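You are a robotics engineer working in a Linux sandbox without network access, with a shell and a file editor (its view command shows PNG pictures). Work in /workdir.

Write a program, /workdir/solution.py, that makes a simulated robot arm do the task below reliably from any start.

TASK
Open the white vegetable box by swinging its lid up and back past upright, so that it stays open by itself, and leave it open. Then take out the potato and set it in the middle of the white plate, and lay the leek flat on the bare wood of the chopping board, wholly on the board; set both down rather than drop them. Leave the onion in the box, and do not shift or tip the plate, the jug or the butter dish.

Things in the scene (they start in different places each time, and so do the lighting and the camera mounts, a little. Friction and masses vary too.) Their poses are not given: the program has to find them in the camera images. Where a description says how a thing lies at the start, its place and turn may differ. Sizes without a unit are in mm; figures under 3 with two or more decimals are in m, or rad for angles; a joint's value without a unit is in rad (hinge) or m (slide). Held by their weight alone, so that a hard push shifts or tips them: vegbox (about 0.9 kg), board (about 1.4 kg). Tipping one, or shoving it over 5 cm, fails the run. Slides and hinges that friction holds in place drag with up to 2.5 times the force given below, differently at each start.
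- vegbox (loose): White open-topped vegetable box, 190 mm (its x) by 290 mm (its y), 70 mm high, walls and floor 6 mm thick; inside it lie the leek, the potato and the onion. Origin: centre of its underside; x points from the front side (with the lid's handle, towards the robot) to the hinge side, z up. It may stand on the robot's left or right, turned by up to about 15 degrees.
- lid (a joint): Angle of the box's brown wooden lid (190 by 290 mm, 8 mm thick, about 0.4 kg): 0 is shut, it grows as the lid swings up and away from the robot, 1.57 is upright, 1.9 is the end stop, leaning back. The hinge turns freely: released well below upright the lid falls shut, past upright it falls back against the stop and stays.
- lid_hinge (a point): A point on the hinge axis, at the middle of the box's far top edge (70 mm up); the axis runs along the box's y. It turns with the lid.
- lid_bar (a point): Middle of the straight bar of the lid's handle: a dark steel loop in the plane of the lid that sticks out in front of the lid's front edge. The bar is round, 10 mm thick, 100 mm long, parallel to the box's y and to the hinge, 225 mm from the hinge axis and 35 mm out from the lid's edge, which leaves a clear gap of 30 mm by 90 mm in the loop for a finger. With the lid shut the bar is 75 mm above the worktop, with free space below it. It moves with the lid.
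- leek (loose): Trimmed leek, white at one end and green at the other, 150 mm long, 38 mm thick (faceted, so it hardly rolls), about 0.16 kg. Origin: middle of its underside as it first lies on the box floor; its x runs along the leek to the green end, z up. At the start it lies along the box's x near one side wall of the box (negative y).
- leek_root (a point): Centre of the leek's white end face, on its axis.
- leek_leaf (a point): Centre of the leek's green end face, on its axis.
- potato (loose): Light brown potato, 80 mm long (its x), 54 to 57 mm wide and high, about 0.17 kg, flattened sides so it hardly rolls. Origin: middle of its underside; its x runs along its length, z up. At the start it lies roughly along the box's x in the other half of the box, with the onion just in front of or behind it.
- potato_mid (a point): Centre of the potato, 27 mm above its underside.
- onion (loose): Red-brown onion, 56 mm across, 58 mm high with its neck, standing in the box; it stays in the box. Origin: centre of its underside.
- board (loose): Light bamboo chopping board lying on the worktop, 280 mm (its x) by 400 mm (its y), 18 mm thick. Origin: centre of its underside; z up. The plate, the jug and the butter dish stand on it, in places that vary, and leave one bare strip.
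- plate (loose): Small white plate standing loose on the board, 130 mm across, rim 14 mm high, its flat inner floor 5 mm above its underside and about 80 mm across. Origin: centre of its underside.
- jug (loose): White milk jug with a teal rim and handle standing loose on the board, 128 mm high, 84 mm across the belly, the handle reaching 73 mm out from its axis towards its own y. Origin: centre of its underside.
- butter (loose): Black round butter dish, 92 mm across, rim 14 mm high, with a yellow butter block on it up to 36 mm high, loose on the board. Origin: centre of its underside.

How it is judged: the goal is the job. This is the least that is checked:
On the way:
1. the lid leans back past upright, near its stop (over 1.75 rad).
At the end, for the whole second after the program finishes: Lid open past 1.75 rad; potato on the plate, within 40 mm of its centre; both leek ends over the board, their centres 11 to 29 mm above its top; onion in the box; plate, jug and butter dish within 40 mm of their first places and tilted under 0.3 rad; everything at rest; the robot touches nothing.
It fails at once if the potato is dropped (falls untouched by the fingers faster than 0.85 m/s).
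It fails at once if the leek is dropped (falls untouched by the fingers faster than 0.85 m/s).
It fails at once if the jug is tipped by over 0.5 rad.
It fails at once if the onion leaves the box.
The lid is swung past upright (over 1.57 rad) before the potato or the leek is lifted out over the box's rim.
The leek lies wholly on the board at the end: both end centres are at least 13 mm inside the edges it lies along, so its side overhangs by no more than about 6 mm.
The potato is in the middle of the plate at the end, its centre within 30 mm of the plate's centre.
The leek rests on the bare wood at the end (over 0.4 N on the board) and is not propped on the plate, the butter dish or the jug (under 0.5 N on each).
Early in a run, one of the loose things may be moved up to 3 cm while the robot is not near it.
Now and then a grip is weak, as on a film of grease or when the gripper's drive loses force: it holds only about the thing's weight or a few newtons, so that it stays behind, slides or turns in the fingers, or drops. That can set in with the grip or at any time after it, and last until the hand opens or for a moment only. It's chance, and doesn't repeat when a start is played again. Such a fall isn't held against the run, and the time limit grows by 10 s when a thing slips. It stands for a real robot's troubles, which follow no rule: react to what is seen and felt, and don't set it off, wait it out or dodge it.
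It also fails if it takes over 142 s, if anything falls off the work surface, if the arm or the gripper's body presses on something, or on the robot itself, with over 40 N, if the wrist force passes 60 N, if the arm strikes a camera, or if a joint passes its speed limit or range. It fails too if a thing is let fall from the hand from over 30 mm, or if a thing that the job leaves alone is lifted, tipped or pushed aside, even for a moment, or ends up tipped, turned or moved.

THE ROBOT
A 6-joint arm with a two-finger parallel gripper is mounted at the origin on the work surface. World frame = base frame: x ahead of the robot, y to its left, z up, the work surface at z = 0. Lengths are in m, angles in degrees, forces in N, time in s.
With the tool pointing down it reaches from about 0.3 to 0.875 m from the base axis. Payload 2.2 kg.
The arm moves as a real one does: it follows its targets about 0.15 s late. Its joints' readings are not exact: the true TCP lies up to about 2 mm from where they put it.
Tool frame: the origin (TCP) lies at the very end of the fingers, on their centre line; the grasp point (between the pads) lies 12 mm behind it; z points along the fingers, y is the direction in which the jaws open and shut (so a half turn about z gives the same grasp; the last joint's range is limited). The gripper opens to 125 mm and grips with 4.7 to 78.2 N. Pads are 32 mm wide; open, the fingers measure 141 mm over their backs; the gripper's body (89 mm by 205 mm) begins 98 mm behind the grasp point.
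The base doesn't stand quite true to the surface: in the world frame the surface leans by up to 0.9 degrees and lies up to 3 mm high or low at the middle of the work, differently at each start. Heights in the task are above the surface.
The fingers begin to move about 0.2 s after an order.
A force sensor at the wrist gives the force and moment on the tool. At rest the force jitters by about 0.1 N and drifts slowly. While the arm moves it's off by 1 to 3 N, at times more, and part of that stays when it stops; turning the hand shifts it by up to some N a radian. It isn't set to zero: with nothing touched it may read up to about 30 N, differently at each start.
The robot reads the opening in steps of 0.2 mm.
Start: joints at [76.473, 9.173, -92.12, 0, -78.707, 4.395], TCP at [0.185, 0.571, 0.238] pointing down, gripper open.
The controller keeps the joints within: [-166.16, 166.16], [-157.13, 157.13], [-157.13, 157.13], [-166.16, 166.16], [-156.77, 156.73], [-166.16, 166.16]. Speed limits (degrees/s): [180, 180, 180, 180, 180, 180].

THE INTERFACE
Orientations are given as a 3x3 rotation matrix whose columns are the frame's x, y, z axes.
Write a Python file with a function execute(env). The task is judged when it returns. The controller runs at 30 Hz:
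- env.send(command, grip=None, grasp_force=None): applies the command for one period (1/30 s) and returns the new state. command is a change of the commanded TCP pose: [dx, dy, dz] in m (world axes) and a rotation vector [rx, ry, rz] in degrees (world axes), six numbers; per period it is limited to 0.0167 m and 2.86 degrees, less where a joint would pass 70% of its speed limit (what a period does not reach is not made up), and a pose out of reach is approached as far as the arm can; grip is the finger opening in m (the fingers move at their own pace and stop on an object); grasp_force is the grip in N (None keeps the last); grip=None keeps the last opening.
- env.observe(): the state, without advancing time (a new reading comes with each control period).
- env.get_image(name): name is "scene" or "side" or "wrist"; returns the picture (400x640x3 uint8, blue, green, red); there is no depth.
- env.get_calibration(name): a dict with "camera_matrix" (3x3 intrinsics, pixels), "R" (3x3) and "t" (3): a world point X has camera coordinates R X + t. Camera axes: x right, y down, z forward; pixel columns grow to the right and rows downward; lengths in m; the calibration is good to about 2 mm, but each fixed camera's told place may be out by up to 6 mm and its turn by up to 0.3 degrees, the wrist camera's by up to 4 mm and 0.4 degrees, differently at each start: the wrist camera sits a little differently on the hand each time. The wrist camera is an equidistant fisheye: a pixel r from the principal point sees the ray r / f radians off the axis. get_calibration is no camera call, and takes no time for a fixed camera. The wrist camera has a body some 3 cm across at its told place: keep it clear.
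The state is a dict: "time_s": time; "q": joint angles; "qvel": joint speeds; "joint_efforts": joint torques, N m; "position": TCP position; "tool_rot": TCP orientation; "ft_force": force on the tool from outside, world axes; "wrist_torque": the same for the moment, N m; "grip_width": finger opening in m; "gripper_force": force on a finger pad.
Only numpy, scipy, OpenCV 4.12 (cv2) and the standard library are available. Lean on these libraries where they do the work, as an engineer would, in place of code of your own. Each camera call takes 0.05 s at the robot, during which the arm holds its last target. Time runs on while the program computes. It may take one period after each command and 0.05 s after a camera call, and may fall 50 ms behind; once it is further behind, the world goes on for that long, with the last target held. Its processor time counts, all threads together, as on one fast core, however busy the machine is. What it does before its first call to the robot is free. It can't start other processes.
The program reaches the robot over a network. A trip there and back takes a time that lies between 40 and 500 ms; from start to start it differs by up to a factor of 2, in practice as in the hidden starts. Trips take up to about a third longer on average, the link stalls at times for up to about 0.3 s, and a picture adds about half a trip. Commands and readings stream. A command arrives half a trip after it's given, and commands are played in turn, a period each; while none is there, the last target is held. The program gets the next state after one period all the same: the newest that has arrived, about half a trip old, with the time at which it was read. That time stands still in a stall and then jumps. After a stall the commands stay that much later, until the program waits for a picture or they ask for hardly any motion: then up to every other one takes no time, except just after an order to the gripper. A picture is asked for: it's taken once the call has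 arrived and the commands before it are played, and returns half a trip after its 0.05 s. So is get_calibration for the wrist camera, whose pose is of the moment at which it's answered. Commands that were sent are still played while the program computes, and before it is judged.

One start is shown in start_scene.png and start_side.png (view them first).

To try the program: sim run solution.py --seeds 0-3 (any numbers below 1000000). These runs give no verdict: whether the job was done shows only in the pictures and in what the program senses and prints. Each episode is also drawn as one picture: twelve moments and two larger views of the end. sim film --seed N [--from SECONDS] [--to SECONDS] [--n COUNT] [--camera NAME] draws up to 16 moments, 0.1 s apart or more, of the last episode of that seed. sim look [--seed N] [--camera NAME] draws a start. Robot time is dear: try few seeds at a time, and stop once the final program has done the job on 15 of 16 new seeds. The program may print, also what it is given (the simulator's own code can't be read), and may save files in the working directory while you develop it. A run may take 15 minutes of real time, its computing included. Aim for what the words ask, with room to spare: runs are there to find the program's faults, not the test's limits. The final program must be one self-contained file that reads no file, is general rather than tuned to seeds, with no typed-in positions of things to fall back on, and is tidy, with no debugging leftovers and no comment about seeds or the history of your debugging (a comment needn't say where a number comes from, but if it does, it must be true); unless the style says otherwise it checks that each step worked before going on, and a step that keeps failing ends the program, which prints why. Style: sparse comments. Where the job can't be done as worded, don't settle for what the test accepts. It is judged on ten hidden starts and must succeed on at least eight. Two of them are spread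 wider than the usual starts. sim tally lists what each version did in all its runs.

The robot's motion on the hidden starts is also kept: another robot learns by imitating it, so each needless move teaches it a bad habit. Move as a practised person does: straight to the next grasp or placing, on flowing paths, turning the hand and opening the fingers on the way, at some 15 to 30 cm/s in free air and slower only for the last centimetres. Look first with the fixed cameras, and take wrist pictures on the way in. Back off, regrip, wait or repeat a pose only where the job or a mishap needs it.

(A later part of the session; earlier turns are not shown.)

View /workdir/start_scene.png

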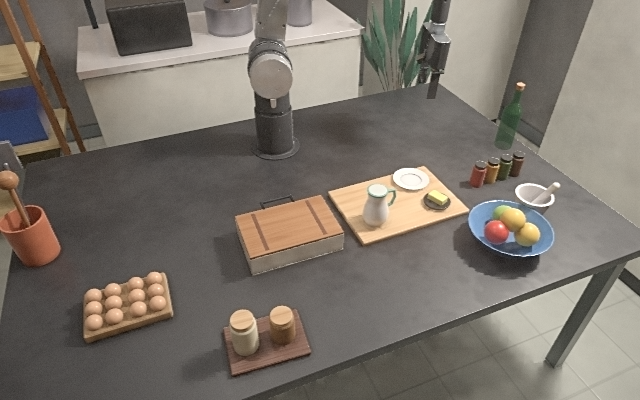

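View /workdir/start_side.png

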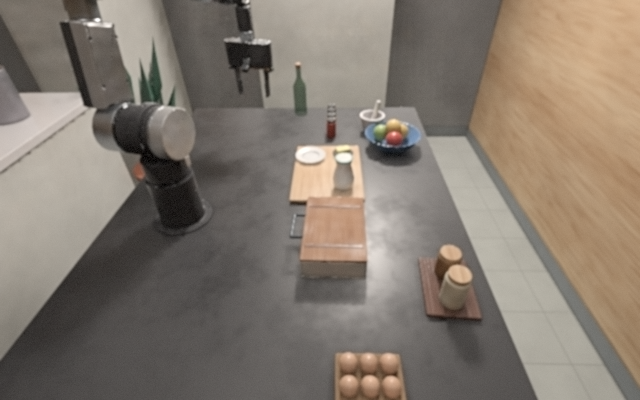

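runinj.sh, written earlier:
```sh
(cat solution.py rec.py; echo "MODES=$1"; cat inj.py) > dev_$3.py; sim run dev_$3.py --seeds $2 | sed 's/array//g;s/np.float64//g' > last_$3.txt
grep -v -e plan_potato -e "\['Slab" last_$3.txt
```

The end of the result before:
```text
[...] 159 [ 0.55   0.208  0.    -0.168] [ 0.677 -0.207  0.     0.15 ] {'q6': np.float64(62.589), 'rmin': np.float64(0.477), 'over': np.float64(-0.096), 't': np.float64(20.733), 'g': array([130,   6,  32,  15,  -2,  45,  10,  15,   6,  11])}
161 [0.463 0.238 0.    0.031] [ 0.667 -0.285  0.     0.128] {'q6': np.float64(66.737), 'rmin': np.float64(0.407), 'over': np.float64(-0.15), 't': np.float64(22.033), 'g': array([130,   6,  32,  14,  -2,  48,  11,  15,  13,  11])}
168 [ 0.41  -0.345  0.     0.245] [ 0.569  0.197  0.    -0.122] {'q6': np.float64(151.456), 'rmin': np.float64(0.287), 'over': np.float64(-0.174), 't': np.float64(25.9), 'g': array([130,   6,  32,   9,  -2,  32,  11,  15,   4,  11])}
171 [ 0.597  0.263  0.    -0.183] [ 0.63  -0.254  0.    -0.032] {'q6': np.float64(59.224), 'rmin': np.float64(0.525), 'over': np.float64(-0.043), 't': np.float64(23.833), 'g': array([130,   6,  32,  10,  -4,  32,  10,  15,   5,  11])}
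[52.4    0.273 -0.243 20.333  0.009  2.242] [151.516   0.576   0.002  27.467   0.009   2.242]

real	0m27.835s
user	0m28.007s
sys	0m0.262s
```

```bash
cd /workdir && wc -l solution.py && sed -n 1,520p solution.py
```

```bash
cd /workdir && sed -n 520,1100p solution.py
```

```bash
cd /workdir && sim tally; cat rec.py runinj.sh; ls
```

```text
1018 solution.py
"""Open the vegetable box, put the potato on the plate and the leek on the chopping board.

A thing's pose is (x, y, z, yaw) of its underside; the hand's is (x, y, z, yaw, pitch, roll).
"""
from collections import Counter, deque, namedtuple
from itertools import product

import cv2
import numpy as np
from scipy.interpolate import BSpline
from scipy.optimize import least_squares
from scipy.spatial.transform import Rotation

cv2.setNumThreads(1)

RATE = 30
SPEED, ACCEL, TURN_RADIUS = 0.27, 0.7, 0.23
NEAREST, REACH, SHOULDER_DROP, WRIST_LENGTH = 0.32, 0.92, 0.053, 0.4
WRIST_OFFSET, WRIST_LIMIT = 0.046, np.radians(158)
DOWN, UP = np.diag([1.0, -1.0, -1.0]), np.eye(6)[2]
GRIPPER_IN_PICTURE = [(0, 325), (85, 264), (330, 276), (570, 260), (640, 292), (640, 400), (0, 400)]
LOOK_HEIGHT = 0.21
TRIES, BUMP, LIGHT_BUMP = 6, 30.0, 6.0

BOX, BOX_FLOOR, BOX_RIM, LID_TOP = np.array([0.095, 0.145]), 0.006, 0.070, 0.078
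LID_LOOSEN, LID_RELEASE, LID_STOP = 0.85, 1.87, 1.9
BAR_REACH, BAR_OPENING, BAR_CAGE, BAR_DEPTHS, BAR_GRIP = 0.225, 0.036, 0.013, (0.0245, 0.018), 6.0
BOARD, BOARD_TOP = np.array([0.14, 0.20]), 0.018
PLATE_RADIUS, PLATE_FLOOR, BUTTER_RADIUS, DISH_RIM = 0.065, 0.005, 0.046, 0.014
JUG_RADIUS, JUG_RIM_RADIUS, JUG_RIM = 0.042, 0.033, 0.125
JUG_HANDLE = np.array([[0.046, 0, 0.109], [0.064, 0, 0.107], [0.068, 0, 0.088], [0.064, 0, 0.07], [0.052, 0, 0.056]])
ONION_RADIUS = 0.028
GRIP, FINGER_ROOM = 8.0, 0.015

Vegetable = namedtuple("Vegetable", "name half tip_height")
POTATO = Vegetable("potato", np.array([0.040, 0.028]), 0.0195)  # keeps the fingertips above the plate's rim
LEEK = Vegetable("leek", np.array([0.075, 0.019]), 0.009)
Wood = namedtuple("Wood", "warmth red hue")
Load = namedtuple("Load", "veg offset half")


class Mishap(Exception):
    """A step went wrong, at a place if known, in a way that another try may mend."""

    def __init__(self, what, where=None):
        super().__init__(what)
        self.where = where


class GiveUp(Exception):
    """The job cannot be finished."""


# ---------------------------------------------------------------- geometry

def rot_z(angle):
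    c, s = np.cos(angle), np.sin(angle)
    return np.array([[c, -s, 0], [s, c, 0], [0, 0, 1]])


def to_world(pose, points):
    return np.asarray(points, float) @ rot_z(pose[3]).T + pose[:3]


def to_local(pose, points):
    return (points[..., :3] - pose[:3]) @ rot_z(pose[3])


def inset(pose, half, points):
    """How far points lie inside a rectangle."""
    return (half - np.abs(to_local(pose, points)[..., :2])).min(-1)


def distance(a, b):
    return np.linalg.norm(a[..., :2] - b[..., :2], axis=-1)


def hand_rotation(poses):
    return Rotation.from_euler("ZYX", poses[..., 3:]).as_matrix()


def hand_pose(point, yaw):
    return np.array([*point[:3], yaw, 0, 0])


def wrist_angle(poses):
    radius = np.hypot(poses[..., 0], poses[..., 1])
    return np.arctan2(poses[..., 1], poses[..., 0]) + WRIST_OFFSET / radius - poses[..., 3]


def overreach(poses):
    return np.linalg.norm(poses[..., :3] + [0, 0, SHOULDER_DROP], axis=-1) - REACH


def on_lid(angle, along, across=0.0, above=0.005):
    """Box coordinates of a point that lies `along` from the hinge on the lid."""
    c, s = np.cos(angle), np.sin(angle)
    return np.stack(np.broadcast_arrays(BOX[0] - along * c + above * s, across,
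                                        BOX_RIM + along * s + above * c), -1)


def ring(radius, z, count):
    a = np.linspace(0, 2 * np.pi, count, endpoint=False)
    return np.stack([radius * np.cos(a), radius * np.sin(a), np.full(count, z)], -1)


def outline(half, z, step):
    """Points on a rectangle, and the outward normal at each."""
    points, normals = [], []
    for side in range(4):
        normal, tangent = rot_z(side * np.pi / 2).T[:2]
        length = half[1 - side % 2]
        s = np.arange(-length + step / 2, length, step)[:, None]
        points.append(normal * half[side % 2] + tangent * s + [0, 0, z])
        normals.append(np.tile(normal, (len(s), 1)))
    return np.vstack(points), np.vstack(normals)


def lattice(half, z, count=14):
    return np.stack(np.meshgrid(*np.linspace(-half, half, count).T, [z]), -1)[:, :, 0]


def spheres(pose, centres, radius):
    centres = to_world(pose, centres).reshape(-1, 3)
    return np.column_stack([centres, np.full(len(centres), radius)])


def clearance(poses, prisms, obstacles):
    """Least gap between spheres and upright prisms (x, y, half x, half y, bottom) carried by the hand."""
    R = hand_rotation(poses).astype(np.float32)
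    local = (obstacles[None, :, :3] - poses[:, None, :3]).astype(np.float32) @ R
    x, y, z = (np.ascontiguousarray(local[..., i]) for i in range(3))
    gap = np.full(len(poses), np.inf)
    for cx, cy, hx, hy, bottom in np.float32(prisms):
        a, b, c = np.abs(x - cx) - hx, np.abs(y - cy) - hy, bottom - z
        outside = np.sqrt(np.maximum(a, 0) ** 2 + np.maximum(b, 0) ** 2 + np.maximum(c, 0) ** 2)
        inside = np.minimum(np.maximum(np.maximum(a, b), c), 0)
        gap = np.minimum(gap, (outside + inside - np.float32(obstacles[:, 3])).min(1))
    return gap


# ---------------------------------------------------------------- vision

def fisheye(rays, K):
    r = np.hypot(rays[..., 0], rays[..., 1]) + 1e-9
    return rays[..., :2] * (np.arctan2(r, rays[..., 2]) / r)[..., None] * np.diag(K)[:2] + K[:2, 2]


def pinhole(rays, K):
    return (rays @ K.T)[..., :2] / rays[..., 2:]


class View:
    """A picture with its camera; the fourth channel is 1 where the hand does not hide the scene."""

    def __init__(self, image, camera_matrix, R, t, lens=pinhole, unhidden=1):
        self.pixels = np.dstack([image, np.broadcast_to(unhidden, image.shape[:2])]).astype(np.float32)
        self.K, self.R, self.t, self.lens = camera_matrix, R, t, lens
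        self.eye = -R.T @ t
        self.wood = Wood(warmth=0.3, red=200, hue=0.45)

    def project(self, points):
        return self.lens(points @ self.R.T + self.t, self.K)

    def sample(self, uv):
        return cv2.remap(self.pixels, uv.astype(np.float32), None, cv2.INTER_LINEAR)

    def colours(self, points):
        sampled = self.sample(self.project(points))
        return Colours(points, sampled[..., :3], sampled[..., 3] > 0.99, self.wood)


class Colours:
    def __init__(self, points, bgr, seen, wood):
        self.points, self.bgr, self.seen, self.wood = points, bgr, seen, wood
        b, g, r = cv2.split(np.ascontiguousarray(bgr))
        level = (b + g + r) / 3 + 20
        self.red = r
        self.warmth = (r - b) / level
        self.hue = (g - b) / np.maximum(r - b, 4)
        self.g_over_r, self.g_over_b = (g - r) / level, (g - b) / level


def ramp(x, zero, one):
    return np.clip((x - zero) / (one - zero), 0, 1)


def mean_over(region):
    return region / region.sum()


def contrast(depth, inner, outer):
    """Kernel for the mean just inside an outline less the mean just outside it."""
    return mean_over((depth >= 0) & (depth < inner)) - mean_over((depth < 0) & (depth > -outer))


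def teal(c):
    return np.interp(c.g_over_r, (-0.005, 0.05, 0.15), (0, 0.7, 1.6)) * np.interp(c.g_over_b, (-0.04, -0.01, 0.1, 0.16), (0, 1, 1, 0))


class Pattern:
    """How a thing looks from above: evidence layers from the colours, and a kernel for each layer."""
    radius = height = 0.0

    def score(self, responses):
        return sum(responses)


class Slab(Pattern):
    """A wooden rectangle; its edge is where `channels` (blue, green, red) falls off outwards."""
    channels, least_score = (-1, 0, 1), 0.25

    def __init__(self, half, height, bottom):
        self.half, self.height, self.bottom, self.radius = half, height, bottom, np.hypot(*half) + 0.02

    def layers(self, c):
        return [ramp(c.warmth, 0.04, 0.26) - 0.5]

    def kernels(self, x, y, yaw):
        return [contrast(np.minimum(self.half[0] - np.abs(x), self.half[1] - np.abs(y)), 0.02, 0.02)]


class Rim(Slab):
    """The white rim of the open box."""
    channels, least_score = (1, 0, 0), 0.1

    def layers(self, c):
        return [ramp(c.bgr[..., 0], 60, 230) * ramp(c.warmth, 0.2, 0.1) - 0.5]

    def kernels(self, x, y, yaw):
        return [contrast(np.minimum(self.half[0] - np.abs(x), self.half[1] - np.abs(y)), 0.008, 0.012)]


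class Plate(Pattern):
    radius, height = 0.08, DISH_RIM

    def layers(self, c):
        return [ramp(c.warmth, 0.8 * c.wood.warmth, 0.4 * c.wood.warmth + 0.02) * ramp(c.red, 70, 110) - 0.5]

    def kernels(self, x, y, yaw):
        depth = PLATE_RADIUS - np.hypot(x, y)
        return [(contrast(depth, 0.008, 0.008) + contrast(depth, 0.025, 0.014)) / 2]


class Butter(Pattern):
    radius, height = 0.06, DISH_RIM

    def layers(self, c):
        yellow = ramp(c.g_over_b, 0.1, 0.2) * ramp(c.hue, 0.65, 0.8)
        dark = ramp(c.red, 0.85 * c.wood.red, 0.5 * c.wood.red)
        grey = ramp(c.warmth, 0.8 * c.wood.warmth, 0.4 * c.wood.warmth)
        return [np.maximum(dark, grey) - 0.5, yellow]

    def kernels(self, x, y, yaw):
        depth = BUTTER_RADIUS - np.hypot(x, y)
        return [0.7 * contrast(depth, 0.01, 0.01), 0.7 * mean_over(depth > 0.008)]


class Jug(Pattern):
    """A white disc in a teal ring."""
    radius, height = 0.055, JUG_RIM

    def layers(self, c):
        return [teal(c), ramp(c.bgr[..., 0], 60, 240) - 0.5, ramp(c.g_over_r, -0.09, 0.02) - 0.5]

    def kernels(self, x, y, yaw):
        depth = JUG_RIM_RADIUS - np.hypot(x, y)
        return [mean_over(np.exp(-(depth / 0.004) ** 2)) - 0.5 * mean_over(depth > 0.012),
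                0.5 * contrast(depth, 0.03, 0.012), 0.5 * contrast(depth + 0.005, 0.03, 0.012)]


class Onion(Pattern):
    radius, height = 0.04, 0.026

    def layers(self, c):
        return [ramp(c.warmth, 0.1, 0.22) * ramp(c.hue, 0.4, 0.28) - 0.5]

    def kernels(self, x, y, yaw):
        return [contrast(ONION_RADIUS - np.hypot(x, y), 0.02, 0.01)]


class Leek(Pattern):
    """Two green lengths, then a pale yellow-green one; the white end is not used."""
    radius, height = 0.1, LEEK.half[1]

    def __init__(self, slant):
        self.slant = slant

    def layers(self, c):
        tinted = ramp(c.g_over_b, 0.04, 0.1) * ramp(c.g_over_r, -0.05, -0.015)
        return [tinted - 0.5, tinted * ramp(c.g_over_r, 0.02, 0.06) - 0.5]

    def kernels(self, x, y, yaw):
        across = (rot_z(-yaw)[:2, :2] @ self.slant)[1]
        depth = np.minimum(LEEK.half[1] * np.hypot(1, across) - np.abs(y), LEEK.half[0] - x)
        return [contrast(np.minimum(depth, x - start), 0.02, 0.01) / 2 for start in (-0.036, 0.009)]


class Potato(Pattern):
    """An oval outline around skin that is a little yellower than the board, in light or shade."""
    radius, height = 0.065, 0.027

    def __init__(self, slant, over_wood):
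        self.slant, self.over_wood = slant, over_wood

    def layers(self, c):
        hue = cv2.GaussianBlur(np.clip(c.hue, 0, 1), (0, 0), 0.7)
        yellow = np.where(self.over_wood(c.points), ramp(hue - c.wood.hue, 0.01, 0.04), ramp(hue, 0.36, 0.44))
        skin = ramp(c.warmth, 0.12, 0.22) * yellow * ramp(hue, 0.75, 0.65)
        shade = cv2.GaussianBlur(np.log(c.bgr + 20), (0, 0), 0.8)
        gx, gy = (cv2.Sobel(shade, -1, *order) / 8 for order in ((0, 1), (1, 0)))
        energy = (gx * gx + gy * gy).sum(-1) + 0.03 ** 2
        return [skin, (gx * gx - gy * gy).sum(-1) / energy, (2 * gx * gy).sum(-1) / energy]

    def kernels(self, x, y, yaw):
        slant = rot_z(-yaw)[:2, :2] @ self.slant
        shape = np.linalg.inv(np.diag(POTATO.half ** 2) + np.outer(slant, slant) * self.height ** 2)
        nx, ny = shape[0, 0] * x + shape[0, 1] * y, shape[1, 0] * x + shape[1, 1] * y
        size, normal = np.sqrt(nx * x + ny * y), np.arctan2(ny, nx) + yaw
        edge = mean_over(np.exp(-((size - 1.02) / 0.07) ** 2))
        skin = mean_over(size < 0.95) - mean_over((size > 1.1) & (size < 1.4))
        return [skin, edge * np.cos(2 * normal), edge * np.sin(2 * normal)]

    def score(self, responses):
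        skin, edge = np.maximum(responses[0], 0), np.maximum(responses[1] + responses[2], 0)
        return skin * np.sqrt(edge)


def match(views, pattern, guess, span, step, yaws=(0.0,), allowed=None):
    """Best pose of a pattern near `guess` in (view, weight) pairs warped to its height, and its score."""
    margin, cells = int(pattern.radius / step), int(span / step)
    axis = np.arange(-margin - cells, margin + cells + 1) * step
    grid = np.stack(np.meshgrid(axis, axis, [pattern.height], indexing="ij"), -1)[:, :, 0] + guess[:3]
    layers = 0
    for view, weight in views:
        c = view.colours(grid)
        layers = layers + weight * np.array(pattern.layers(c)) * c.seen
    centres = grid[margin:-margin, margin:-margin]
    barred = 0 if allowed is None else 10 * ~allowed(centres)
    offsets = (grid - guess[:3])[cells:-cells, cells:-cells]
    best = None, -np.inf
    for yaw in yaws:
        local = offsets @ rot_z(yaw)
        kernels = pattern.kernels(local[..., 0], local[..., 1], yaw)
        score = pattern.score([cv2.matchTemplate(np.float32(layer), np.float32(kernel), cv2.TM_CCORR)
                               for layer, kernel in zip(layers, kernels)]) - barred
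        at = np.unravel_index(score.argmax(), score.shape)
        if score[at] > best[1]:
            best = np.array([*centres[at][:2], guess[2], yaw]), score[at]
    return best


def track_slab(view, slab, guess):
    """Pose of a slab near `guess`, fitted to its edges in one picture, or None."""
    start, score = match([(view, 1)], slab, guess, 0.05, 0.004, guess[3] + np.radians(np.arange(-12, 13, 2)))
    if score < slab.least_score:
        return None
    pose = start
    points, normals = outline(slab.half, slab.height, 0.008)
    facing = ((to_local(pose, view.eye) - points) * normals).sum(1) > 0
    points[facing, 2] = slab.bottom
    tangents = np.cross([0, 0, 1], normals)
    for reach in (8, 4, 2.5):
        uv = view.project(to_world(pose, points))
        along = view.project(to_world(pose, points + 1e-3 * tangents)) - uv
        along /= np.linalg.norm(along, axis=1, keepdims=True)
        across = along[:, ::-1] * [-1, 1]
        s = np.arange(-reach - 1, reach + 1.1, 0.5)
        lines = uv[:, None] + s[:, None] * across[:, None]
        profile = sum(view.sample(lines + k * along[:, None]) for k in (-2, -1, 0, 1, 2)) / 5
        value = profile[..., :3] @ np.float32(slab.channels)
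        fall = value[:, :-4] - value[:, 4:]
        peak = fall.argmax(1)[:, None]
        weight = np.maximum(fall - 0.6 * fall.max(1, keepdims=True), 0) * (np.abs(np.arange(fall.shape[1]) - peak) < 5)
        good = (fall.max(1) > 8) & (profile[..., 3].min(1) > 0.99)
        if good.sum() < 25:
            return None
        edge = uv[good] + (weight[good] @ s[2:-2] / weight[good].sum(1))[:, None] * across[good]

        def residuals(p):
            miss = ((view.project(to_world(p, points[good])) - edge) * across[good]).sum(1)
            return np.r_[miss, (p - start) / [0.02, 0.02, 0.008, 0.2]]

        pose = least_squares(residuals, pose, loss="cauchy", f_scale=0.7, x_scale=[1, 1, 1, 5], max_nfev=20).x
    return pose


class Scene:
    """Where everything was last seen."""
    LID, RIM, WOOD = Slab(BOX, LID_TOP, BOX_RIM), Rim(BOX, BOX_RIM, 0.0), Slab(BOARD, BOARD_TOP, 0.0)

    def __init__(self, fixed_views):
        self.views = [(view, 0.25) for view in fixed_views]
        self.lid_angle = 0.0
        self.onion = None
        self.vegetables = {}
        self.box = self.find_slab("box", self.LID)
        self.board = self.find_slab("chopping board", self.WOOD)
        self.find_tableware()

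    def find_slab(self, name, pattern):
        pose, score = match(self.views, pattern, np.array([0.5, 0, 0]), 0.5, 0.007, np.radians(np.arange(-35, 36, 5)))
        if score < 0.08:
            raise GiveUp(f"the {name} is not to be seen")
        return pose

    def update_box(self, view):
        """Look whether the lid is shut; returns whether the box was found."""
        c = view.colours(to_world(self.box, lattice(BOX - 0.03, BOX_RIM)))
        if (c.seen & (c.warmth > 0.12)).sum() > 0.75 * max(c.seen.sum(), 40):
            self.lid_angle = 0.0
        box = track_slab(view, self.RIM if self.lid_angle else self.LID, self.box)
        if box is not None:
            self.box = box
        return box is not None

    def update_onion(self, view):
        floor = self.box + [0, 0, BOX_FLOOR, 0]
        onion, score = match([(view, 1)], Onion(), floor, 0.14, 0.003, allowed=lambda p: inset(self.box, BOX, p) > 0.025)
        if score > 0.3:
            self.onion = onion

    def update_board(self, view, weight=1.0, fade=1.0, tolerance=0.0):
        board = track_slab(view, self.WOOD, self.board)
        if board is not None and distance(board, self.board) >= tolerance:
            self.board = board
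        self.views = [(older, fade * w) for older, w in self.views[-6:]] + [(view, weight)]
        self.find_tableware()

    def sample_wood(self, view):
        c = view.colours(to_world(self.board, lattice(BOARD - 0.02, BOARD_TOP)))
        bare = c.seen & (c.warmth > 0.12)
        if bare.mean() > 0.1:
            view.wood = Wood(*(np.median(values[bare]) for values in (c.warmth, c.red, c.hue)))

    def over_wood(self, points):
        return (inset(self.board, BOARD, points) > -0.015) & (distance(points, self.plate) > PLATE_RADIUS - 0.015)

    def find_tableware(self):
        top = self.board + [0, 0, BOARD_TOP, 0]
        for view, _ in self.views:
            self.sample_wood(view)
        placed = []

        def find(name, pattern, radius):
            def free(p):
                return np.all([inset(top, BOARD, p) > radius - 0.025]
                              + [distance(p, other) > radius + r - 0.015 for other, r in placed], 0)

            pose, score = match(self.views, pattern, top, 0.2, 0.005, allowed=free)
            pose, score = match(self.views, pattern, pose, 0.01, 0.002)
            if score < 0.02:
                raise GiveUp(f"the {name} is not to be seen")
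            placed.append((pose, radius))
            return pose

        self.plate = find("plate", Plate(), PLATE_RADIUS)
        self.butter = find("butter dish", Butter(), BUTTER_RADIUS)
        self.jug = find("jug", Jug(), JUG_RADIUS)
        yaws = np.radians(np.arange(0, 360, 5))
        handles = np.array([to_world([*self.jug[:3], yaw], JUG_HANDLE) for yaw in yaws])
        votes = sum(weight * (teal(c) * c.seen).sum(1) for c, weight in ((v.colours(handles), w) for v, w in self.views))
        self.jug[3] = yaws[(votes + np.roll(votes, 1) + np.roll(votes, -1)).argmax()]

    def ground(self, point):
        """Height of whatever a thing lying at `point` rests on."""
        if inset(self.box, BOX, point) > 0:
            return self.box[2] + BOX_FLOOR
        if distance(point, self.plate) < PLATE_RADIUS - 0.01:
            return self.plate[2] + PLATE_FLOOR
        if inset(self.board, BOARD, point) > 0:
            return self.board[2] + BOARD_TOP
        return (self.box[2] + self.board[2]) / 2

    def find_vegetable(self, view, veg, guess, span, allowed=None):
        """Pose of the potato or the leek near `guess`, or None; a wide search needs a better match."""
        self.sample_wood(view)
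        pose, least_score = guess.copy(), (0.55 if veg is LEEK else 0.43) if span > 0.15 else 0.35
        yaws = np.radians(np.arange(0, 360 if veg is LEEK else 180, 15))
        for step in (0.003, 0.0015):
            pose[2] = self.ground(pose)
            sight = pose[:3] + [0, 0, veg.half[1]] - view.eye
            slant = sight[:2] / sight[2]
            pattern = Leek(slant) if veg is LEEK else Potato(slant, self.over_wood)
            pose, score = match([(view, 1)], pattern, pose, span, step, yaws, allowed)
            span, yaws = 0.012, pose[3] + np.radians(np.arange(-10, 11, 2))
        pose[2] = self.ground(pose)
        return pose if score > least_score else None

    def obstacles(self, without=()):
        along, across = np.meshgrid(np.linspace(0.04, 0.186, 9), np.linspace(-0.141, 0.141, 15))
        parts = {
            "box": spheres(self.box, outline(BOX - 0.003, BOX_RIM - 0.003, 0.012)[0], 0.003),
            "lid": spheres(self.box, on_lid(self.lid_angle, along, across), 0.005),
            "bar": spheres(self.box, on_lid(self.lid_angle, BAR_REACH, np.linspace(-0.05, 0.05, 9)), 0.005),
            "plate": spheres(self.plate, np.vstack([ring(r, DISH_RIM - 0.003, 26) for r in (0.046, 0.062)]), 0.003),
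            "butter dish": spheres(self.butter, ring(BUTTER_RADIUS - 0.003, DISH_RIM - 0.003, 20), 0.003),
            "butter": spheres(self.butter, [0, 0, 0.015], 0.036),
            "jug": spheres(self.jug, np.vstack([ring(JUG_RIM_RADIUS, JUG_RIM, 10), JUG_HANDLE]), 0.011),
            "jug belly": spheres(self.jug, [[0, 0, 0.04], [0, 0, 0.07]], JUG_RADIUS + 0.003),
        }
        if self.onion is not None:
            parts["onion"] = spheres(self.onion, [0, 0, 0.028], ONION_RADIUS + 0.002)
        for veg in (POTATO, LEEK):
            if veg.name in self.vegetables:
                length, radius = veg.half
                axis = np.linspace([radius - length, 0, radius], [length - radius, 0, radius], 7)
                parts[veg.name] = spheres(self.vegetables[veg.name], axis, radius)
        return np.vstack([part for name, part in parts.items() if name not in without])


# ---------------------------------------------------------------- motion

def path_lengths(path):
    steps = np.diff(path, axis=0) * [1, 1, 1, TURN_RADIUS, TURN_RADIUS, TURN_RADIUS]
    return np.maximum(np.linalg.norm(steps[:, :3], axis=1), np.linalg.norm(steps[:, 3:], axis=1)) + 1e-9


def spline(controls, count):
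    degree = min(3, len(controls) - 1)
```

```text
    degree = min(3, len(controls) - 1)
    knots = np.r_[[0] * degree, np.linspace(0, 1, len(controls) - degree + 1), [1] * degree]
    return BSpline(knots, np.array(controls), degree)(np.linspace(0, 1, count))


def timed(path, speed, gentle_start, gentle_end, groping):
    """One pose per period along a path, within the speed and acceleration limits."""
    ds = path_lengths(path)
    s = np.r_[0, np.cumsum(ds)]
    heading = np.diff(path[:, :3], axis=0) / ds[:, None]
    bend = np.r_[0, np.linalg.norm(np.diff(heading, axis=0), axis=1) / ds[1:], 0]
    v = np.minimum(speed, np.sqrt(1.5 * ACCEL / (bend + 1e-6)))
    if gentle_start:
        v = np.minimum(v, 0.05 + 5 * s)
    if gentle_end:
        v = np.minimum(v, 0.025 + 4 * (s[-1] - s))
    if groping:
        v = np.minimum(v, 0.015 + 4 * np.maximum(s[-1] - s - 0.05, 0))
    v[[0, -1]] = 0
    v = np.sqrt((v[None] ** 2 + 2 * ACCEL * np.abs(s[None] - s[:, None])).min(1))
    t = np.r_[0, np.cumsum(2 * ds / (v[1:] + v[:-1]))]
    window = np.hanning(7)[1:-1]
    ticks = np.arange(-3, np.ceil(t[-1] * RATE) + 5) / RATE
    return np.stack([np.convolve(np.interp(ticks, t, column), window / window.sum(), "valid") for column in path.T], 1)


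class Arm:
    def __init__(self, env):
        self.env = env
        calibration = env.get_calibration("wrist")
        self.state = env.observe()
        R, p = self.state["tool_rot"] @ DOWN, self.state["position"]
        self.camera_matrix = calibration["camera_matrix"]
        self.mount_R, self.mount_t = calibration["R"] @ R, calibration["R"] @ p + calibration["t"]
        self.eye = -self.mount_R.T @ self.mount_t
        self.target = hand_pose(p, np.arctan2(R[1, 0], R[0, 0]))
        self.opening, self.grip, self.closed = self.state["grip_width"], GRIP, False
        self.held_width = self.load = None
        self.history = deque(maxlen=60)

    def prisms(self, opening=None):
        """The fingers, the gripper's body, the wrist camera and the load."""
        finger = (opening or self.held_width or self.opening) / 2 + 0.005
        prisms = [(0, finger, 0.016, 0.005, 0), (0, -finger, 0.016, 0.005, 0),
                  (0, 0, 0.045, 0.103, 0.105), (*self.eye[:2], 0.019, 0.019, self.eye[2] - 0.019)]
        if self.load:
            prisms.append((*self.load.offset[:2], *self.load.half, self.load.offset[2]))
        return prisms

    def to_pixels(self, hand_points):
        return fisheye(hand_points @ self.mount_R.T + self.mount_t, self.camera_matrix)

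    def unhidden(self, opening=None):
        """Mask of the wrist picture that the hand and its load leave free."""
        mask = cv2.fillPoly(np.ones((400, 640), np.uint8), [np.int32(GRIPPER_IN_PICTURE)], 0)
        left, right, _, _, *load = self.prisms(opening)
        for (x, y, half_x, half_y, bottom), top in zip([left, right, *load], (0.11, 0.11, 0.035)):
            corners = np.array(list(product((x - half_x, x + half_x), (y - half_y, y + half_y), (bottom, top))))
            cv2.fillConvexPoly(mask, cv2.convexHull(np.int32(self.to_pixels(corners))), 0)
        return cv2.erode(mask, np.ones((9, 9), np.uint8))

    def view(self, image):
        R = self.mount_R @ (self.state["tool_rot"] @ DOWN).T
        t = self.mount_t - R @ self.state["position"]
        return View(image, self.camera_matrix, R, t, fisheye, self.unhidden(max(self.state["grip_width"], 0.001)))

    def send(self, pose):
        turn = Rotation.from_matrix(hand_rotation(pose) @ hand_rotation(self.target).T).as_rotvec(degrees=True)
        self.state = self.env.send([*(pose - self.target)[:3], *turn],
                                   grip=0.0 if self.closed else self.opening, grasp_force=self.grip)
        self.target = pose.copy()
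        self.history.append(self.state)

    def lost_hold(self):
        if not self.held_width:
            return False
        limp = len(self.history) > 12 and all(s["gripper_force"] < 0.05 for s in list(self.history)[-12:])
        return self.state["grip_width"] < 0.45 * self.held_width or (self.closed and limp)

    def hold_trouble(self):
        if self.lost_hold():
            return self.mishap("it slipped out of the fingers")
        if self.load and self.state["grip_width"] < min(0.93 * 2 * self.load.half[1], self.held_width - 0.003):
            return self.mishap("it slid down in the fingers")
        return None

    def reckon_slide(self):
        """A round load hangs the lower, the narrower the place at which it is held."""
        share = self.state["grip_width"] / (2 * self.load.half[1])
        if share < 0.93:
            self.held_width = self.state["grip_width"]
            self.load.offset[2] = -self.load.veg.half[1] * (1 + np.sqrt(1 - share ** 2)) - 0.005

    def mishap(self, what):
        return Mishap(what, self.state["position"])

    def let_go(self):
        self.closed, self.held_width, self.load = False, None, None

    def follow(self, path, speed=SPEED, gentle_start=False, gentle_end=False, groping=False, on_the_way=None):
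        poses = timed(path, speed, gentle_start, gentle_end, groping)
        forces = []
        for i, pose in enumerate(poses):
            if on_the_way:
                on_the_way(pose)
            self.send(pose)
            forces.append(self.state["ft_force"][2])
            if mishap := self.hold_trouble():
                for k in np.cumsum(np.linspace(0.85, 0, 7)):
                    self.send(np.array([np.interp(i + k, range(len(poses)), column) for column in poses.T]))
                raise mishap
            if np.median(forces[-3:]) > np.median(forces) + (LIGHT_BUMP if groping else BUMP):
                mishap = self.mishap("the hand met something")
                touch = np.linalg.norm(poses[:i + 1, :3] - mishap.where, axis=1).argmin()
                for earlier in poses[max(0, touch - 4):i][::-1]:
                    self.send(earlier)
                raise mishap

    def look(self):
        """A wrist picture with the arm at rest."""
        for _ in range(7):
            self.send(self.target)
        image = self.env.get_image("wrist")
        self.state = self.env.observe()
        for _ in range(RATE):
            if np.abs(self.state["qvel"]).max() < 2:
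                break
            self.send(self.target)
        angles = Rotation.from_matrix(self.state["tool_rot"] @ DOWN).as_euler("ZYX")
        angles[0] += 2 * np.pi * np.round((self.target[3] - angles[0]) / (2 * np.pi))
        self.target = np.r_[self.state["position"], angles]
        if mishap := self.hold_trouble():
            raise mishap
        return self.view(image)

    def close(self, grip, narrowest, widest):
        self.closed, self.grip = True, grip
        widths = deque(maxlen=3)
        for _ in range(2 * RATE):
            before = self.state["time_s"]
            self.send(self.target)
            if self.state["time_s"] > before:
                widths.append(self.state["grip_width"])
            stopped = len(widths) == 3 and np.ptp(widths) < 0.0005
            if stopped and widths[-1] < self.opening - 0.003:
                break
        if not narrowest <= self.state["grip_width"] <= widest:
            raise self.mishap(f"the fingers closed to {1000 * self.state['grip_width']:.0f} mm")
        self.held_width = self.state["grip_width"]
        self.history.clear()

    def release(self, opening, ease=0.0):
        self.opening = opening
        self.let_go()
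        start = self.target
        for k in range(11):
            self.send(start + UP * ease * min(1, (k + 1) / 3))

    def touch_down(self):
        """Creep down until the load is felt to rest; returns how far the target is then below the hand."""
        z = self.target[2]
        free = [s["ft_force"][2] for s in self.history if s["position"][2] > z + 0.025]
        free = np.median(free[-15:] or self.history[0]["ft_force"][2])
        for tick in range(9 * RATE):
            if self.lost_hold():
                raise self.hold_trouble()
            pressed = np.median([s["ft_force"][2] for s in list(self.history)[-3:]]) > free + 2.2
            arrived = self.state["position"][2] < z + 0.003 or tick > RATE
            if pressed and arrived:
                return np.clip(self.state["position"][2] - self.target[2], 0, 0.005)
            creep = 0 if pressed else np.interp(tick / RATE, (1.2, 3), (0.0022, 0.005))
            self.send(self.target - UP * creep / RATE)
        raise self.mishap("nothing was felt under it")


# ---------------------------------------------------------------- the job

class Job:
    def __init__(self, env):
        views = [View(env.get_image(name), **env.get_calibration(name)) for name in ("scene", "side")]
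        self.scene = Scene(views)
        self.arm = Arm(env)

    def plan_path(self, goal, rise, descend):
        """The shortest clear curve to `goal`, leaving and arriving upright where asked."""
        start = self.arm.target
        prisms, obstacles = self.arm.prisms(), self.scene.obstacles()
        end_gaps = clearance(np.array([start, goal]), prisms, obstacles)
        room, climb = (0.04, 0.1) if self.arm.load else (0.03, 0.05)
        options = []
        for lift, inward in product((0, 0.04, 0.08, 0.13, 0.19, 0.26), (0, 0.06, 0.13)):
            lead = [start + UP * h * (climb + lift) for h in (0.6, 1)] if rise else []
            tail = [goal + UP * h * (0.07 + lift) for h in (1, 0.6)] if descend else []
            middle = ((lead[-1] if rise else start + UP * lift) + (tail[0] if descend else goal + UP * lift)) / 2
            radius = np.hypot(*middle[:2])
            middle[:2] *= max(radius - inward, NEAREST + 0.03) / radius
            controls = [start, *lead, *([middle] if distance(start, goal) > 0.1 else []), *tail, goal]
            path = spline(controls, 36)
            options.append((path_lengths(path).sum(), path, controls))
        least, chosen = np.inf, None
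        for length, path, controls in sorted(options, key=lambda option: option[0]):
            if length > least:
                break
            near_ends = [gap - 0.002 + 0.3 * distance(path, end) for gap, end in zip(end_gaps, (start, goal))]
            wanted = np.minimum(np.min(near_ends, 0), room)
            shortfall = max(0, (wanted - clearance(path, prisms, obstacles)).max(), overreach(path).max())
            if length + 30 * shortfall < least:
                least, chosen = length + 30 * shortfall, controls
        return spline(chosen, 150)

    def move(self, goal, rise=False, descend=False, groping=False):
        rise = rise or self.arm.target[2] < 0.15
        path = self.plan_path(goal, rise, descend)
        self.arm.follow(path, gentle_start=rise and bool(self.arm.load), gentle_end=descend, groping=groping)

    def look_from(self, pose, rise=False):
        self.move(pose, rise)
        return self.arm.look()

    def look_at(self, points, then):
        """A picture of `points`, taken from where they show best on the way to the pose `then`."""
        arm, jug = self.arm, self.scene.jug
        x, y = (points.min(0) + points.max(0))[:2] / 2
        yaws = np.unique(np.round([arm.target[3], then[3], (arm.target[3] + then[3]) / 2, self.scene.board[3]], 1))
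        poses = np.array(list(product(x + np.arange(-0.2, 0.11, 0.04), y + np.arange(-0.16, 0.17, 0.04),
                                      (LOOK_HEIGHT, LOOK_HEIGHT + 0.04, 0.34), yaws, arm.target[4:5], [0])))
        poses = poses[(np.hypot(*poses.T[:2]) > NEAREST) & (overreach(poses) < 0) & (np.abs(wrist_angle(poses)) < WRIST_LIMIT)]
        R = hand_rotation(poses)
        uv = arm.to_pixels((points - poses[:, None, :3]) @ R)
        seen = cv2.remap(arm.unhidden(), np.float32(uv), None, cv2.INTER_NEAREST) > 0
        rays = (poses[:, :3] + R @ arm.eye)[:, None] - points
        slant = rays[..., :2] / rays[..., 2:]
        for height in (0.06, 0.11):
            rise = jug[2] + height - points[:, 2:]
            seen &= (rise[:, 0] < 0) | (distance(points[:, :2] + slant * rise, jug) > JUG_RADIUS)
        way = sum(np.linalg.norm(poses[:, :3] - end[:3], axis=1) + 0.15 * np.abs(poses[:, 3] - end[3]) for end in (arm.target, then))
        obstacles = self.scene.obstacles()
        cramped = clearance(poses, arm.prisms(), obstacles[obstacles[:, 2] > 0.12]) < 0.035
        costs = way + 1.2 * (1 - seen.mean(1)) + 0.2 * (slant ** 2).sum(-1).mean(1) + 10 * cramped
        return self.look_from(poses[costs.argmin()])

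    def over_bar(self):
        pose = hand_pose(to_world(self.scene.box, [BOX[0] - BAR_REACH, 0, LOOK_HEIGHT]), self.scene.box[3] + np.pi / 2)
        if abs(wrist_angle(pose)) > WRIST_LIMIT - 0.1:
            pose[3] -= np.pi
        return pose

    def swing_lid(self):
        """Lift the bar along its arc, then loosen the jaws and push it on, so that the box is not dragged."""
        arm, box = self.arm, self.scene.box
        angles = np.linspace(0, LID_RELEASE, 100)
        side = np.sign(arm.target[3] - box[3])
        arc = np.array([hand_pose(p, box[3] + side * np.pi / 2) for p in to_world(box, on_lid(angles, BAR_REACH))])
        lean = max(0, overreach(arc[-1]) + 0.01) / WRIST_LENGTH
        arc[:, 5] = -side * lean * angles / LID_RELEASE
        depth = np.interp(angles, (LID_LOOSEN - 0.1, 1.4), BAR_DEPTHS)
        arc[:, :3] -= depth[:, None] * hand_rotation(arc)[:, :, 2]
        self.move(arc[0], descend=True)
        arm.close(BAR_GRIP, 0.006, 0.014)
        self.scene.lid_angle = LID_STOP

        def loosen(pose):
            if pose[2] > arc[np.searchsorted(angles, LID_LOOSEN), 2]:
                arm.closed, arm.opening = False, BAR_CAGE

        arm.follow(arc, speed=0.2, gentle_end=True, on_the_way=loosen)
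        arm.release(BAR_OPENING + 0.02)

    def open_box(self):
        """Returns a picture into the open box."""
        arm, scene = self.arm, self.scene
        for _ in range(TRIES):
            arm.let_go()
            arm.opening = BAR_OPENING
            try:
                if not scene.update_box(self.look_from(self.over_bar(), rise=scene.lid_angle > 0)):
                    raise GiveUp("the box is not where it was seen")
                if scene.lid_angle == 0:
                    self.swing_lid()
                arm.opening = 2 * (POTATO.half[1] + FINGER_ROOM)
                over_box = hand_pose(to_world(scene.box, [-0.025, 0.04, LOOK_HEIGHT]), scene.box[3])
                view = self.look_from(over_box, rise=arm.target[2] > LOOK_HEIGHT + 0.02)
                scene.update_box(view)
                if scene.lid_angle > 0:
                    return view
                raise Mishap("it fell shut")
            except Mishap as mishap:
                print(f"lid: {mishap}")
        raise GiveUp("the lid would not stay open")

    def cheapest(self, poses, gaps, enough, costs=0):
        """Index and cost of the pose with the most room, up to `enough`, and the least turning and travel."""
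        costs = (costs - np.minimum(gaps, enough) + 0.004 * np.abs(poses[:, 3] - self.arm.target[3])
                 + 0.01 * distance(poses, self.arm.target) + (np.abs(wrist_angle(poses)) > WRIST_LIMIT))
        return costs.argmin(), costs.min()

    def plan_grasp(self, veg):
        """The hand's pose, the opening, the load it will have, and the room left around the hand."""
        scene = self.scene
        thing, obstacles = scene.vegetables[veg.name], scene.obstacles(without=[veg.name])
        obstacles = obstacles[np.argsort(distance(obstacles, thing))[:250]]
        if inset(scene.board, BOARD, thing) <= 0:
            board = spheres(scene.board, lattice(BOARD - 0.003, BOARD_TOP - 0.003, 50), 0.003)
            obstacles = np.vstack([obstacles, board[distance(board, thing) < 0.07]])
        shifts = (0, -0.008, 0.008) + ((-0.02, 0.02) if veg is LEEK else ())
        ways = product((0, 0.006, 0.013) if veg is LEEK else (0, 0.005), (0, 1) if veg is POTATO else (0,),
                       (FINGER_ROOM, 0.009, 0.005))
        least, chosen = np.inf, None
        for higher, crosswise, room in ways:
            half, tip_height = veg.half[::-1] if crosswise else veg.half, veg.tip_height + higher
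            yaws = thing[3] % np.pi + np.pi * (np.arange(-2, 2) + crosswise / 2)
            yaw, shift, pitch = np.array(list(product(yaws, shifts, (0, -0.06, -0.12, -0.2, 0.12)))).T
            poses = np.column_stack([thing[0] + shift * np.cos(yaw), thing[1] + shift * np.sin(yaw),
                                     np.full_like(yaw, thing[2] + tip_height), yaw, pitch, np.zeros_like(yaw)])
            opening = 2 * (half[1] + room)
            gaps = clearance(poses, self.arm.prisms(opening), obstacles)
            costs = 0.5 * np.abs(shift) + 0.02 * np.abs(pitch) + 0.012 * crosswise + 0.6 * higher - 0.8 * room
            i, cost = self.cheapest(poses, gaps, 0.016, costs + 3 * np.maximum(0.002 - gaps, 0))
            if cost < least:
                load = Load(veg, np.array([-shift[i], 0, -tip_height]), half)
                least, chosen = cost, (poses[i], opening, load, gaps[i])
            if gaps[i] >= 0.012:
                break
        return chosen

    def pick(self, veg):
        pose, self.arm.opening, load, room = self.plan_grasp(veg)
        self.move(pose, descend=True, groping=room < 0.006 or inset(self.scene.box, BOX, pose) < 0)
        self.arm.close(GRIP, 2 * load.half[1] - 0.012, 2 * load.half[1] + 0.012)
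        self.arm.load = load
        del self.scene.vegetables[veg.name]

    def placing_poses(self, spots):
        """Hand poses that put the load down at each of the given poses."""
        poses = np.column_stack([spots, np.tile(self.arm.target[4:], (len(spots), 1))])
        poses[:, :3] -= Rotation.from_euler("z", spots[:, 3]).apply(self.arm.load.offset)
        return poses

    def release_opening(self):
        return 2 * self.arm.load.half[1] + 0.022

    def plan_potato(self):
        plate = self.scene.plate
        yaws = self.arm.target[3] + np.radians(np.arange(-120, 121, 10))
        poses = self.placing_poses(np.array([[*plate[:2], plate[2] + PLATE_FLOOR, yaw] for yaw in yaws]))
        gaps = clearance(poses, self.arm.prisms(self.release_opening()), self.scene.obstacles(without=["plate"]))
        return poses[self.cheapest(poses, gaps, 0.025)[0]]

    def leek_margin(self, spots):
        """How far the leek would lie inside the board's edges."""
        turn = spots[..., 3] - self.scene.board[3]
        c, s = np.abs(np.cos(turn)), np.abs(np.sin(turn))
        extent = np.stack([LEEK.half[0] * c + LEEK.half[1] * s, LEEK.half[0] * s + LEEK.half[1] * c], -1)
        return inset(self.scene.board, BOARD - extent, spots)

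    def plan_leek(self):
        scene = self.scene
        obstacles = scene.obstacles()
        obstacles = obstacles[inset(scene.board, BOARD, obstacles) > -0.1]
        prisms = self.arm.prisms(self.release_opening())
        centre, span = np.zeros(3), np.array([0.11, 0.17, np.pi])
        for counts in ((15, 21, 25), (7, 7, 5)):
            axes = [np.linspace(c - s, c + s, n) for c, s, n in zip(centre, span, counts)]
            local = np.stack(np.meshgrid(*axes), -1).reshape(-1, 3)
            spots = np.column_stack([to_world(scene.board, local * [1, 1, 0] + [0, 0, BOARD_TOP]), scene.board[3] + local[:, 2]])
            margins = self.leek_margin(spots)
            free = margins > 0
            for thing, radius in ((scene.plate, PLATE_RADIUS), (scene.butter, BUTTER_RADIUS), (scene.jug, JUG_RADIUS)):
                free &= distance(spots, thing) > radius + LEEK.half[1]
            poses = self.placing_poses(spots[free])
            gaps = np.minimum(clearance(poses, prisms, obstacles), margins[free])
            i, _ = self.cheapest(poses, gaps, 0.025)
            centre, span = local[free][i], np.array([0.015, 0.015, 0.13])
        if gaps[i] < -0.002:
            raise GiveUp("there is no bare strip for the leek")
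        return poses[i]

    def put_down(self, pose):
        load = self.arm.load
        self.move(pose, descend=True)
        self.arm.release(self.release_opening(), ease=self.arm.touch_down() + 0.0015)
        crosswise = load.half[0] < load.half[1]
        self.scene.vegetables[load.veg.name] = np.r_[to_world(pose, load.offset), pose[3] + crosswise * np.pi / 2]

    def confirm(self, view, veg):
        expected = self.scene.vegetables[veg.name]
        pose = self.scene.find_vegetable(view, veg, expected, 0.06)
        if pose is None:
            raise Mishap("it is not where it was set down", expected)
        self.scene.vegetables[veg.name] = pose

    def serve_potato(self):
        scene = self.scene
        plate = to_world(scene.plate, ring(PLATE_RADIUS + 0.01, DISH_RIM, 12))
        points = np.vstack([plate, to_world(scene.jug, ring(JUG_RADIUS, JUG_RIM, 8)),
                            to_world(scene.butter, ring(BUTTER_RADIUS, DISH_RIM, 5)),
                            to_world(scene.board, outline(BOARD, BOARD_TOP, 0.14)[0])])
        scene.update_board(self.look_at(points, self.plan_potato()))
        self.put_down(self.plan_potato())

        leek = scene.vegetables["leek"]
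        points = np.vstack([to_world(scene.plate, ring(0.05, 0.03, 12)), to_world(leek, outline(LEEK.half, 0.02, 0.06)[0])])
        view = self.look_at(points, hand_pose(leek, scene.box[3]))
        scene.update_board(view, weight=0.4, tolerance=0.01)
        self.confirm(view, POTATO)
        found = scene.find_vegetable(view, LEEK, leek, 0.06)
        if self.in_place(POTATO) and (found is None or distance(found, leek) > 0.012):
            self.search(LEEK, [leek])

    def serve_leek(self):
        self.put_down(self.plan_leek())
        above = hand_pose([*self.arm.target[:2], LOOK_HEIGHT - 0.04], self.arm.target[3])
        self.confirm(self.look_from(above), LEEK)

    def in_place(self, veg):
        scene, pose = self.scene, self.scene.vegetables.get(veg.name)
        if pose is None:
            return False
        if veg is POTATO:
            return distance(pose, scene.plate) < 0.02
        gap = clearance(hand_pose(pose, pose[3])[None], [(0, 0, *LEEK.half, 0)], scene.obstacles(without=["leek", "jug"]))
        return self.leek_margin(pose) > 0 and gap[0] > 0

    def look_down_on(self, place, radius):
        centre = np.r_[place[:2], 0, 0]
        points = to_world(centre, np.vstack([ring(radius, 0.04, 10), ring(radius / 2, 0.04, 10)]))
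        return self.look_at(points, hand_pose([*place[:2], LOOK_HEIGHT], self.scene.box[3]))

    def search(self, veg, places):
        """Find a vegetable that got away, and whatever it may have moved."""
        scene = self.scene
        for place in places:
            view = self.look_down_on(place, 0.1)
            pose = scene.find_vegetable(view, veg, np.r_[view.eye[:2], 0, 0], 0.24)
            if pose is not None and distance(pose, view.eye) > 0.15:
                view = self.look_down_on(pose, veg.half[0] + 0.02)
                pose = scene.find_vegetable(view, veg, pose, 0.05)
            if pose is not None:
                break
        else:
            raise GiveUp(f"the {veg.name} is nowhere to be seen")
        if inset(scene.box, BOX, pose) > -0.05 and to_local(scene.box, view.eye)[0] < BOX[0] + 0.04:
            scene.update_box(view)
            scene.update_onion(view)
            if scene.lid_angle == 0:
                raise GiveUp("the lid has fallen shut")
        if inset(scene.board, BOARD, pose) > -0.05:
            scene.update_board(view, fade=0.4, tolerance=0.006)
        scene.vegetables[veg.name] = pose
        for each in (POTATO, LEEK):
            if distance(scene.vegetables[each.name], view.eye) < 0.2:
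                pose = scene.find_vegetable(view, each, scene.vegetables[each.name], 0.05)
                if pose is not None:
                    scene.vegetables[each.name] = pose

    def transfer(self, veg):
        arm = self.arm
        source = self.scene.vegetables.get(veg.name, arm.target)
        try:
            if not arm.load:
                self.pick(veg)
            if veg is POTATO:
                self.serve_potato()
            else:
                self.serve_leek()
        except Mishap as mishap:
            print(f"{veg.name}: {arm.hold_trouble() or mishap}")
            if arm.load and not arm.lost_hold():
                arm.reckon_slide()
                return
            arm.let_go()
            where = mishap.where[:2]
            self.search(veg, [where, source, where - [0.18, 0], where + [0.18, 0]])

    def run(self):
        scene = self.scene
        view = self.open_box()
        scene.update_onion(view)
        for veg in (POTATO, LEEK):
            pose = scene.find_vegetable(view, veg, scene.box, 0.13, lambda p: inset(scene.box, BOX, p) > 0.015)
            if pose is None:
                raise GiveUp(f"the {veg.name} is not to be seen in the box")
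            scene.vegetables[veg.name] = pose
        scene.views.append((view, 0.5))
        tries = Counter()
        while pending := [veg for veg in (POTATO, LEEK) if not self.in_place(veg)]:
            veg = pending[0]
            tries[veg.name] += 1
            if tries[veg.name] > TRIES:
                raise GiveUp(f"the {veg.name} could not be put in its place")
            self.transfer(veg)


def execute(env):
    try:
        Job(env).run()
        print("done: lid open, potato on the plate, leek on the board")
    except (GiveUp, Mishap) as reason:
        print(f"stopped: {reason}")
```

```text
versions 1-2: 18 runs
version 3, dev.py: 2 runs, on seeds 0-1; peak wrist force 15 N, highest fall 0 mm, largest shift of a thing to be left alone 0 mm
version 4, dev.py: 2 runs, on seeds 0-1; peak wrist force 26 N, highest fall 0 mm, largest shift of a thing to be left alone 1 mm
version 5, dev.py: 4 runs, on seeds 2-5; peak wrist force 22 N, highest fall 0 mm, largest shift of a thing to be left alone 0 mm
version 6, dev.py: 4 runs, on seeds 2-3,6-7; peak wrist force 46 N, highest fall 0 mm, largest shift of a thing to be left alone 8 mm
version 7, dev.py: 4 runs, on seeds 3,8-10; peak wrist force 14 N, highest fall 0 mm, largest shift of a thing to be left alone 6 mm
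version 8, dev_a.py: 1 runs, on seeds 11; peak wrist force 62 N, highest fall 107 mm, largest shift of a thing to be left alone 0 mm
version 9, dev_b.py: 1 runs, on seeds 12; peak wrist force 61 N, highest fall 114 mm, largest shift of a thing to be left alone 0 mm
version 10, dev_c.py: 1 runs, on seeds 13; peak wrist force 12 N, highest fall 0 mm, largest shift of a thing to be left alone 0 mm
version 11, dev_a.py: 1 runs, on seeds 11; peak wrist force 12 N, highest fall 107 mm, largest shift of a thing to be left alone 0 mm
version 12, dev_b.py: 1 runs, on seeds 12; peak wrist force 14 N, highest fall 91 mm, largest shift of a thing to be left alone 0 mm
version 13, dev_c.py: 1 runs, on seeds 13; peak wrist force 39 N, highest fall 0 mm, largest shift of a thing to be left alone 0 mm
version 14, dev.py: 4 runs, on seeds 3,14-16; peak wrist force 13 N, highest fall 0 mm, largest shift of a thing to be left alone 1 mm
The program as it stands hasn't run.

import pickle as _pk, os as _os, time as _tm, copy as _cp
np.set_printoptions(precision=4,suppress=True,linewidth=200)
DBG=[]
class _Rec:
    def __init__(s,env): s.e=env; s.log=[]; s.pics=[]; s.cals=[]
    def send(s,c,grip=None,grasp_force=None):
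        st=s.e.send(c,grip=grip,grasp_force=grasp_force); s.log.append((np.array(c,float),grip,grasp_force,st)); return st
    def observe(s): return s.e.observe()
    def get_image(s,n):
        im=s.e.get_image(n); s.pics.append((n,im,s.e.observe(),len(s.log))); return im
    def get_calibration(s,n):
        c=s.e.get_calibration(n); s.cals.append((n,c,s.e.observe())); return c
_R=[None]
def _now(): return _R[0].e.observe()['time_s']
def _wrap(cls,name,fmt):
    f=getattr(cls,name)
    def g(self,*a,**k):
        r=f(self,*a,**k); print('%5.1f'%_now(),name,fmt(self,r,a)); return r
    setattr(cls,name,g)
_wrap(Scene,'update_box',lambda s,r,a:(s.box,s.lid_angle,_SC[-1]))
_wrap(Scene,'update_board',lambda s,r,a:(s.board,to_local(s.board,np.array([s.jug,s.plate,s.butter]))[:,:2].ravel().round(3),round(np.degrees(s.jug[3]))))
_wrap(Scene,'find_vegetable',lambda s,r,a:(a[1].name,r,'d_guess %.4f'%(distance(r,a[2]) if r is not None else -1),_SC[-1]))
_wrap(Arm,'close',lambda s,r,a:(round(s.held_width,4),(s.state["ft_force"]-_R[0].log[-40][3]["ft_force"]).round(1),s.target))
_wrap(Arm,'touch_down',lambda s,r,a:(round(r,4),(s.state["ft_force"]-_R[0].log[-40][3]["ft_force"]).round(1),s.state['position'],s.target))
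_wrap(Job,'plan_leek',lambda s,r,a:(to_local(s.scene.board,r),r,'gap %.4f edge %.4f'%(clearance(r[None],s.arm.prisms(s.release_opening()),s.scene.obstacles())[0],s.leek_margin(r[:4]))))
_wrap(Job,'plan_potato',lambda s,r,a:(r,'gap %.4f'%clearance(r[None],s.arm.prisms(s.release_opening()),s.scene.obstacles(without=['plate']))[0]))
_SC=[]; _m=match
def match(v,p,*a,**k):
    r=_m(v,p,*a,**k); _SC.append('%s %.2f'%(type(p).__name__,r[1])); return r
_look=Arm.look
def _look2(s):
    v=_look(s); DBG.append(dict(load=None if s.load is None else (s.load.veg.name,)+tuple(s.load[1:]),state=s.state,opening=s.held_width or s.opening)); return v
Arm.look=_look2
_execute=execute
def execute(env):
    r=_R[0]=_Rec(env); name='/workdir/runs/r%d_%d.pkl'%(_tm.time()%1e6,_os.getpid())
    print('FILE',name)
    try: _execute(r)
    finally:
        print([x for x in _SC if x[:4] not in('Pota','Leek')])
        _pk.dump(dict(log=r.log,pics=r.pics,cals=r.cals,dbg=DBG),open(name,'wb'))
_execute0=_execute
def _execute(r):
    _execute0(r)
    for n in ('scene','side'): r.get_image(n)
(cat solution.py rec.py; echo "MODES=$1"; cat inj.py) > dev_$3.py; sim run dev_$3.py --seeds $2 | sed 's/array//g;s/np.float64//g' > last_$3.txt
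grep -v -e plan_potato -e "\['Slab" last_$3.txt
core.py
data
dev.py
dev_a.py
dev_b.py
dev_c.py
dry.py
ed.py
ex1.py
grab.py
inj.py
kin.py
last.txt
last_a.txt
last_b.txt
last_c.txt
lg.py
m_scene.png
m_side.png
mont.py
o5.py
o6.py
o7.py
off1.py
off2.py
off3.py
off4.py
p.png
pics
pics.py
plot.py
rec.py
replay.py
runinj.sh
runs
solution.py
start_scene.png
start_side.png
t.png
t2.png
v0.py
v1.py
```

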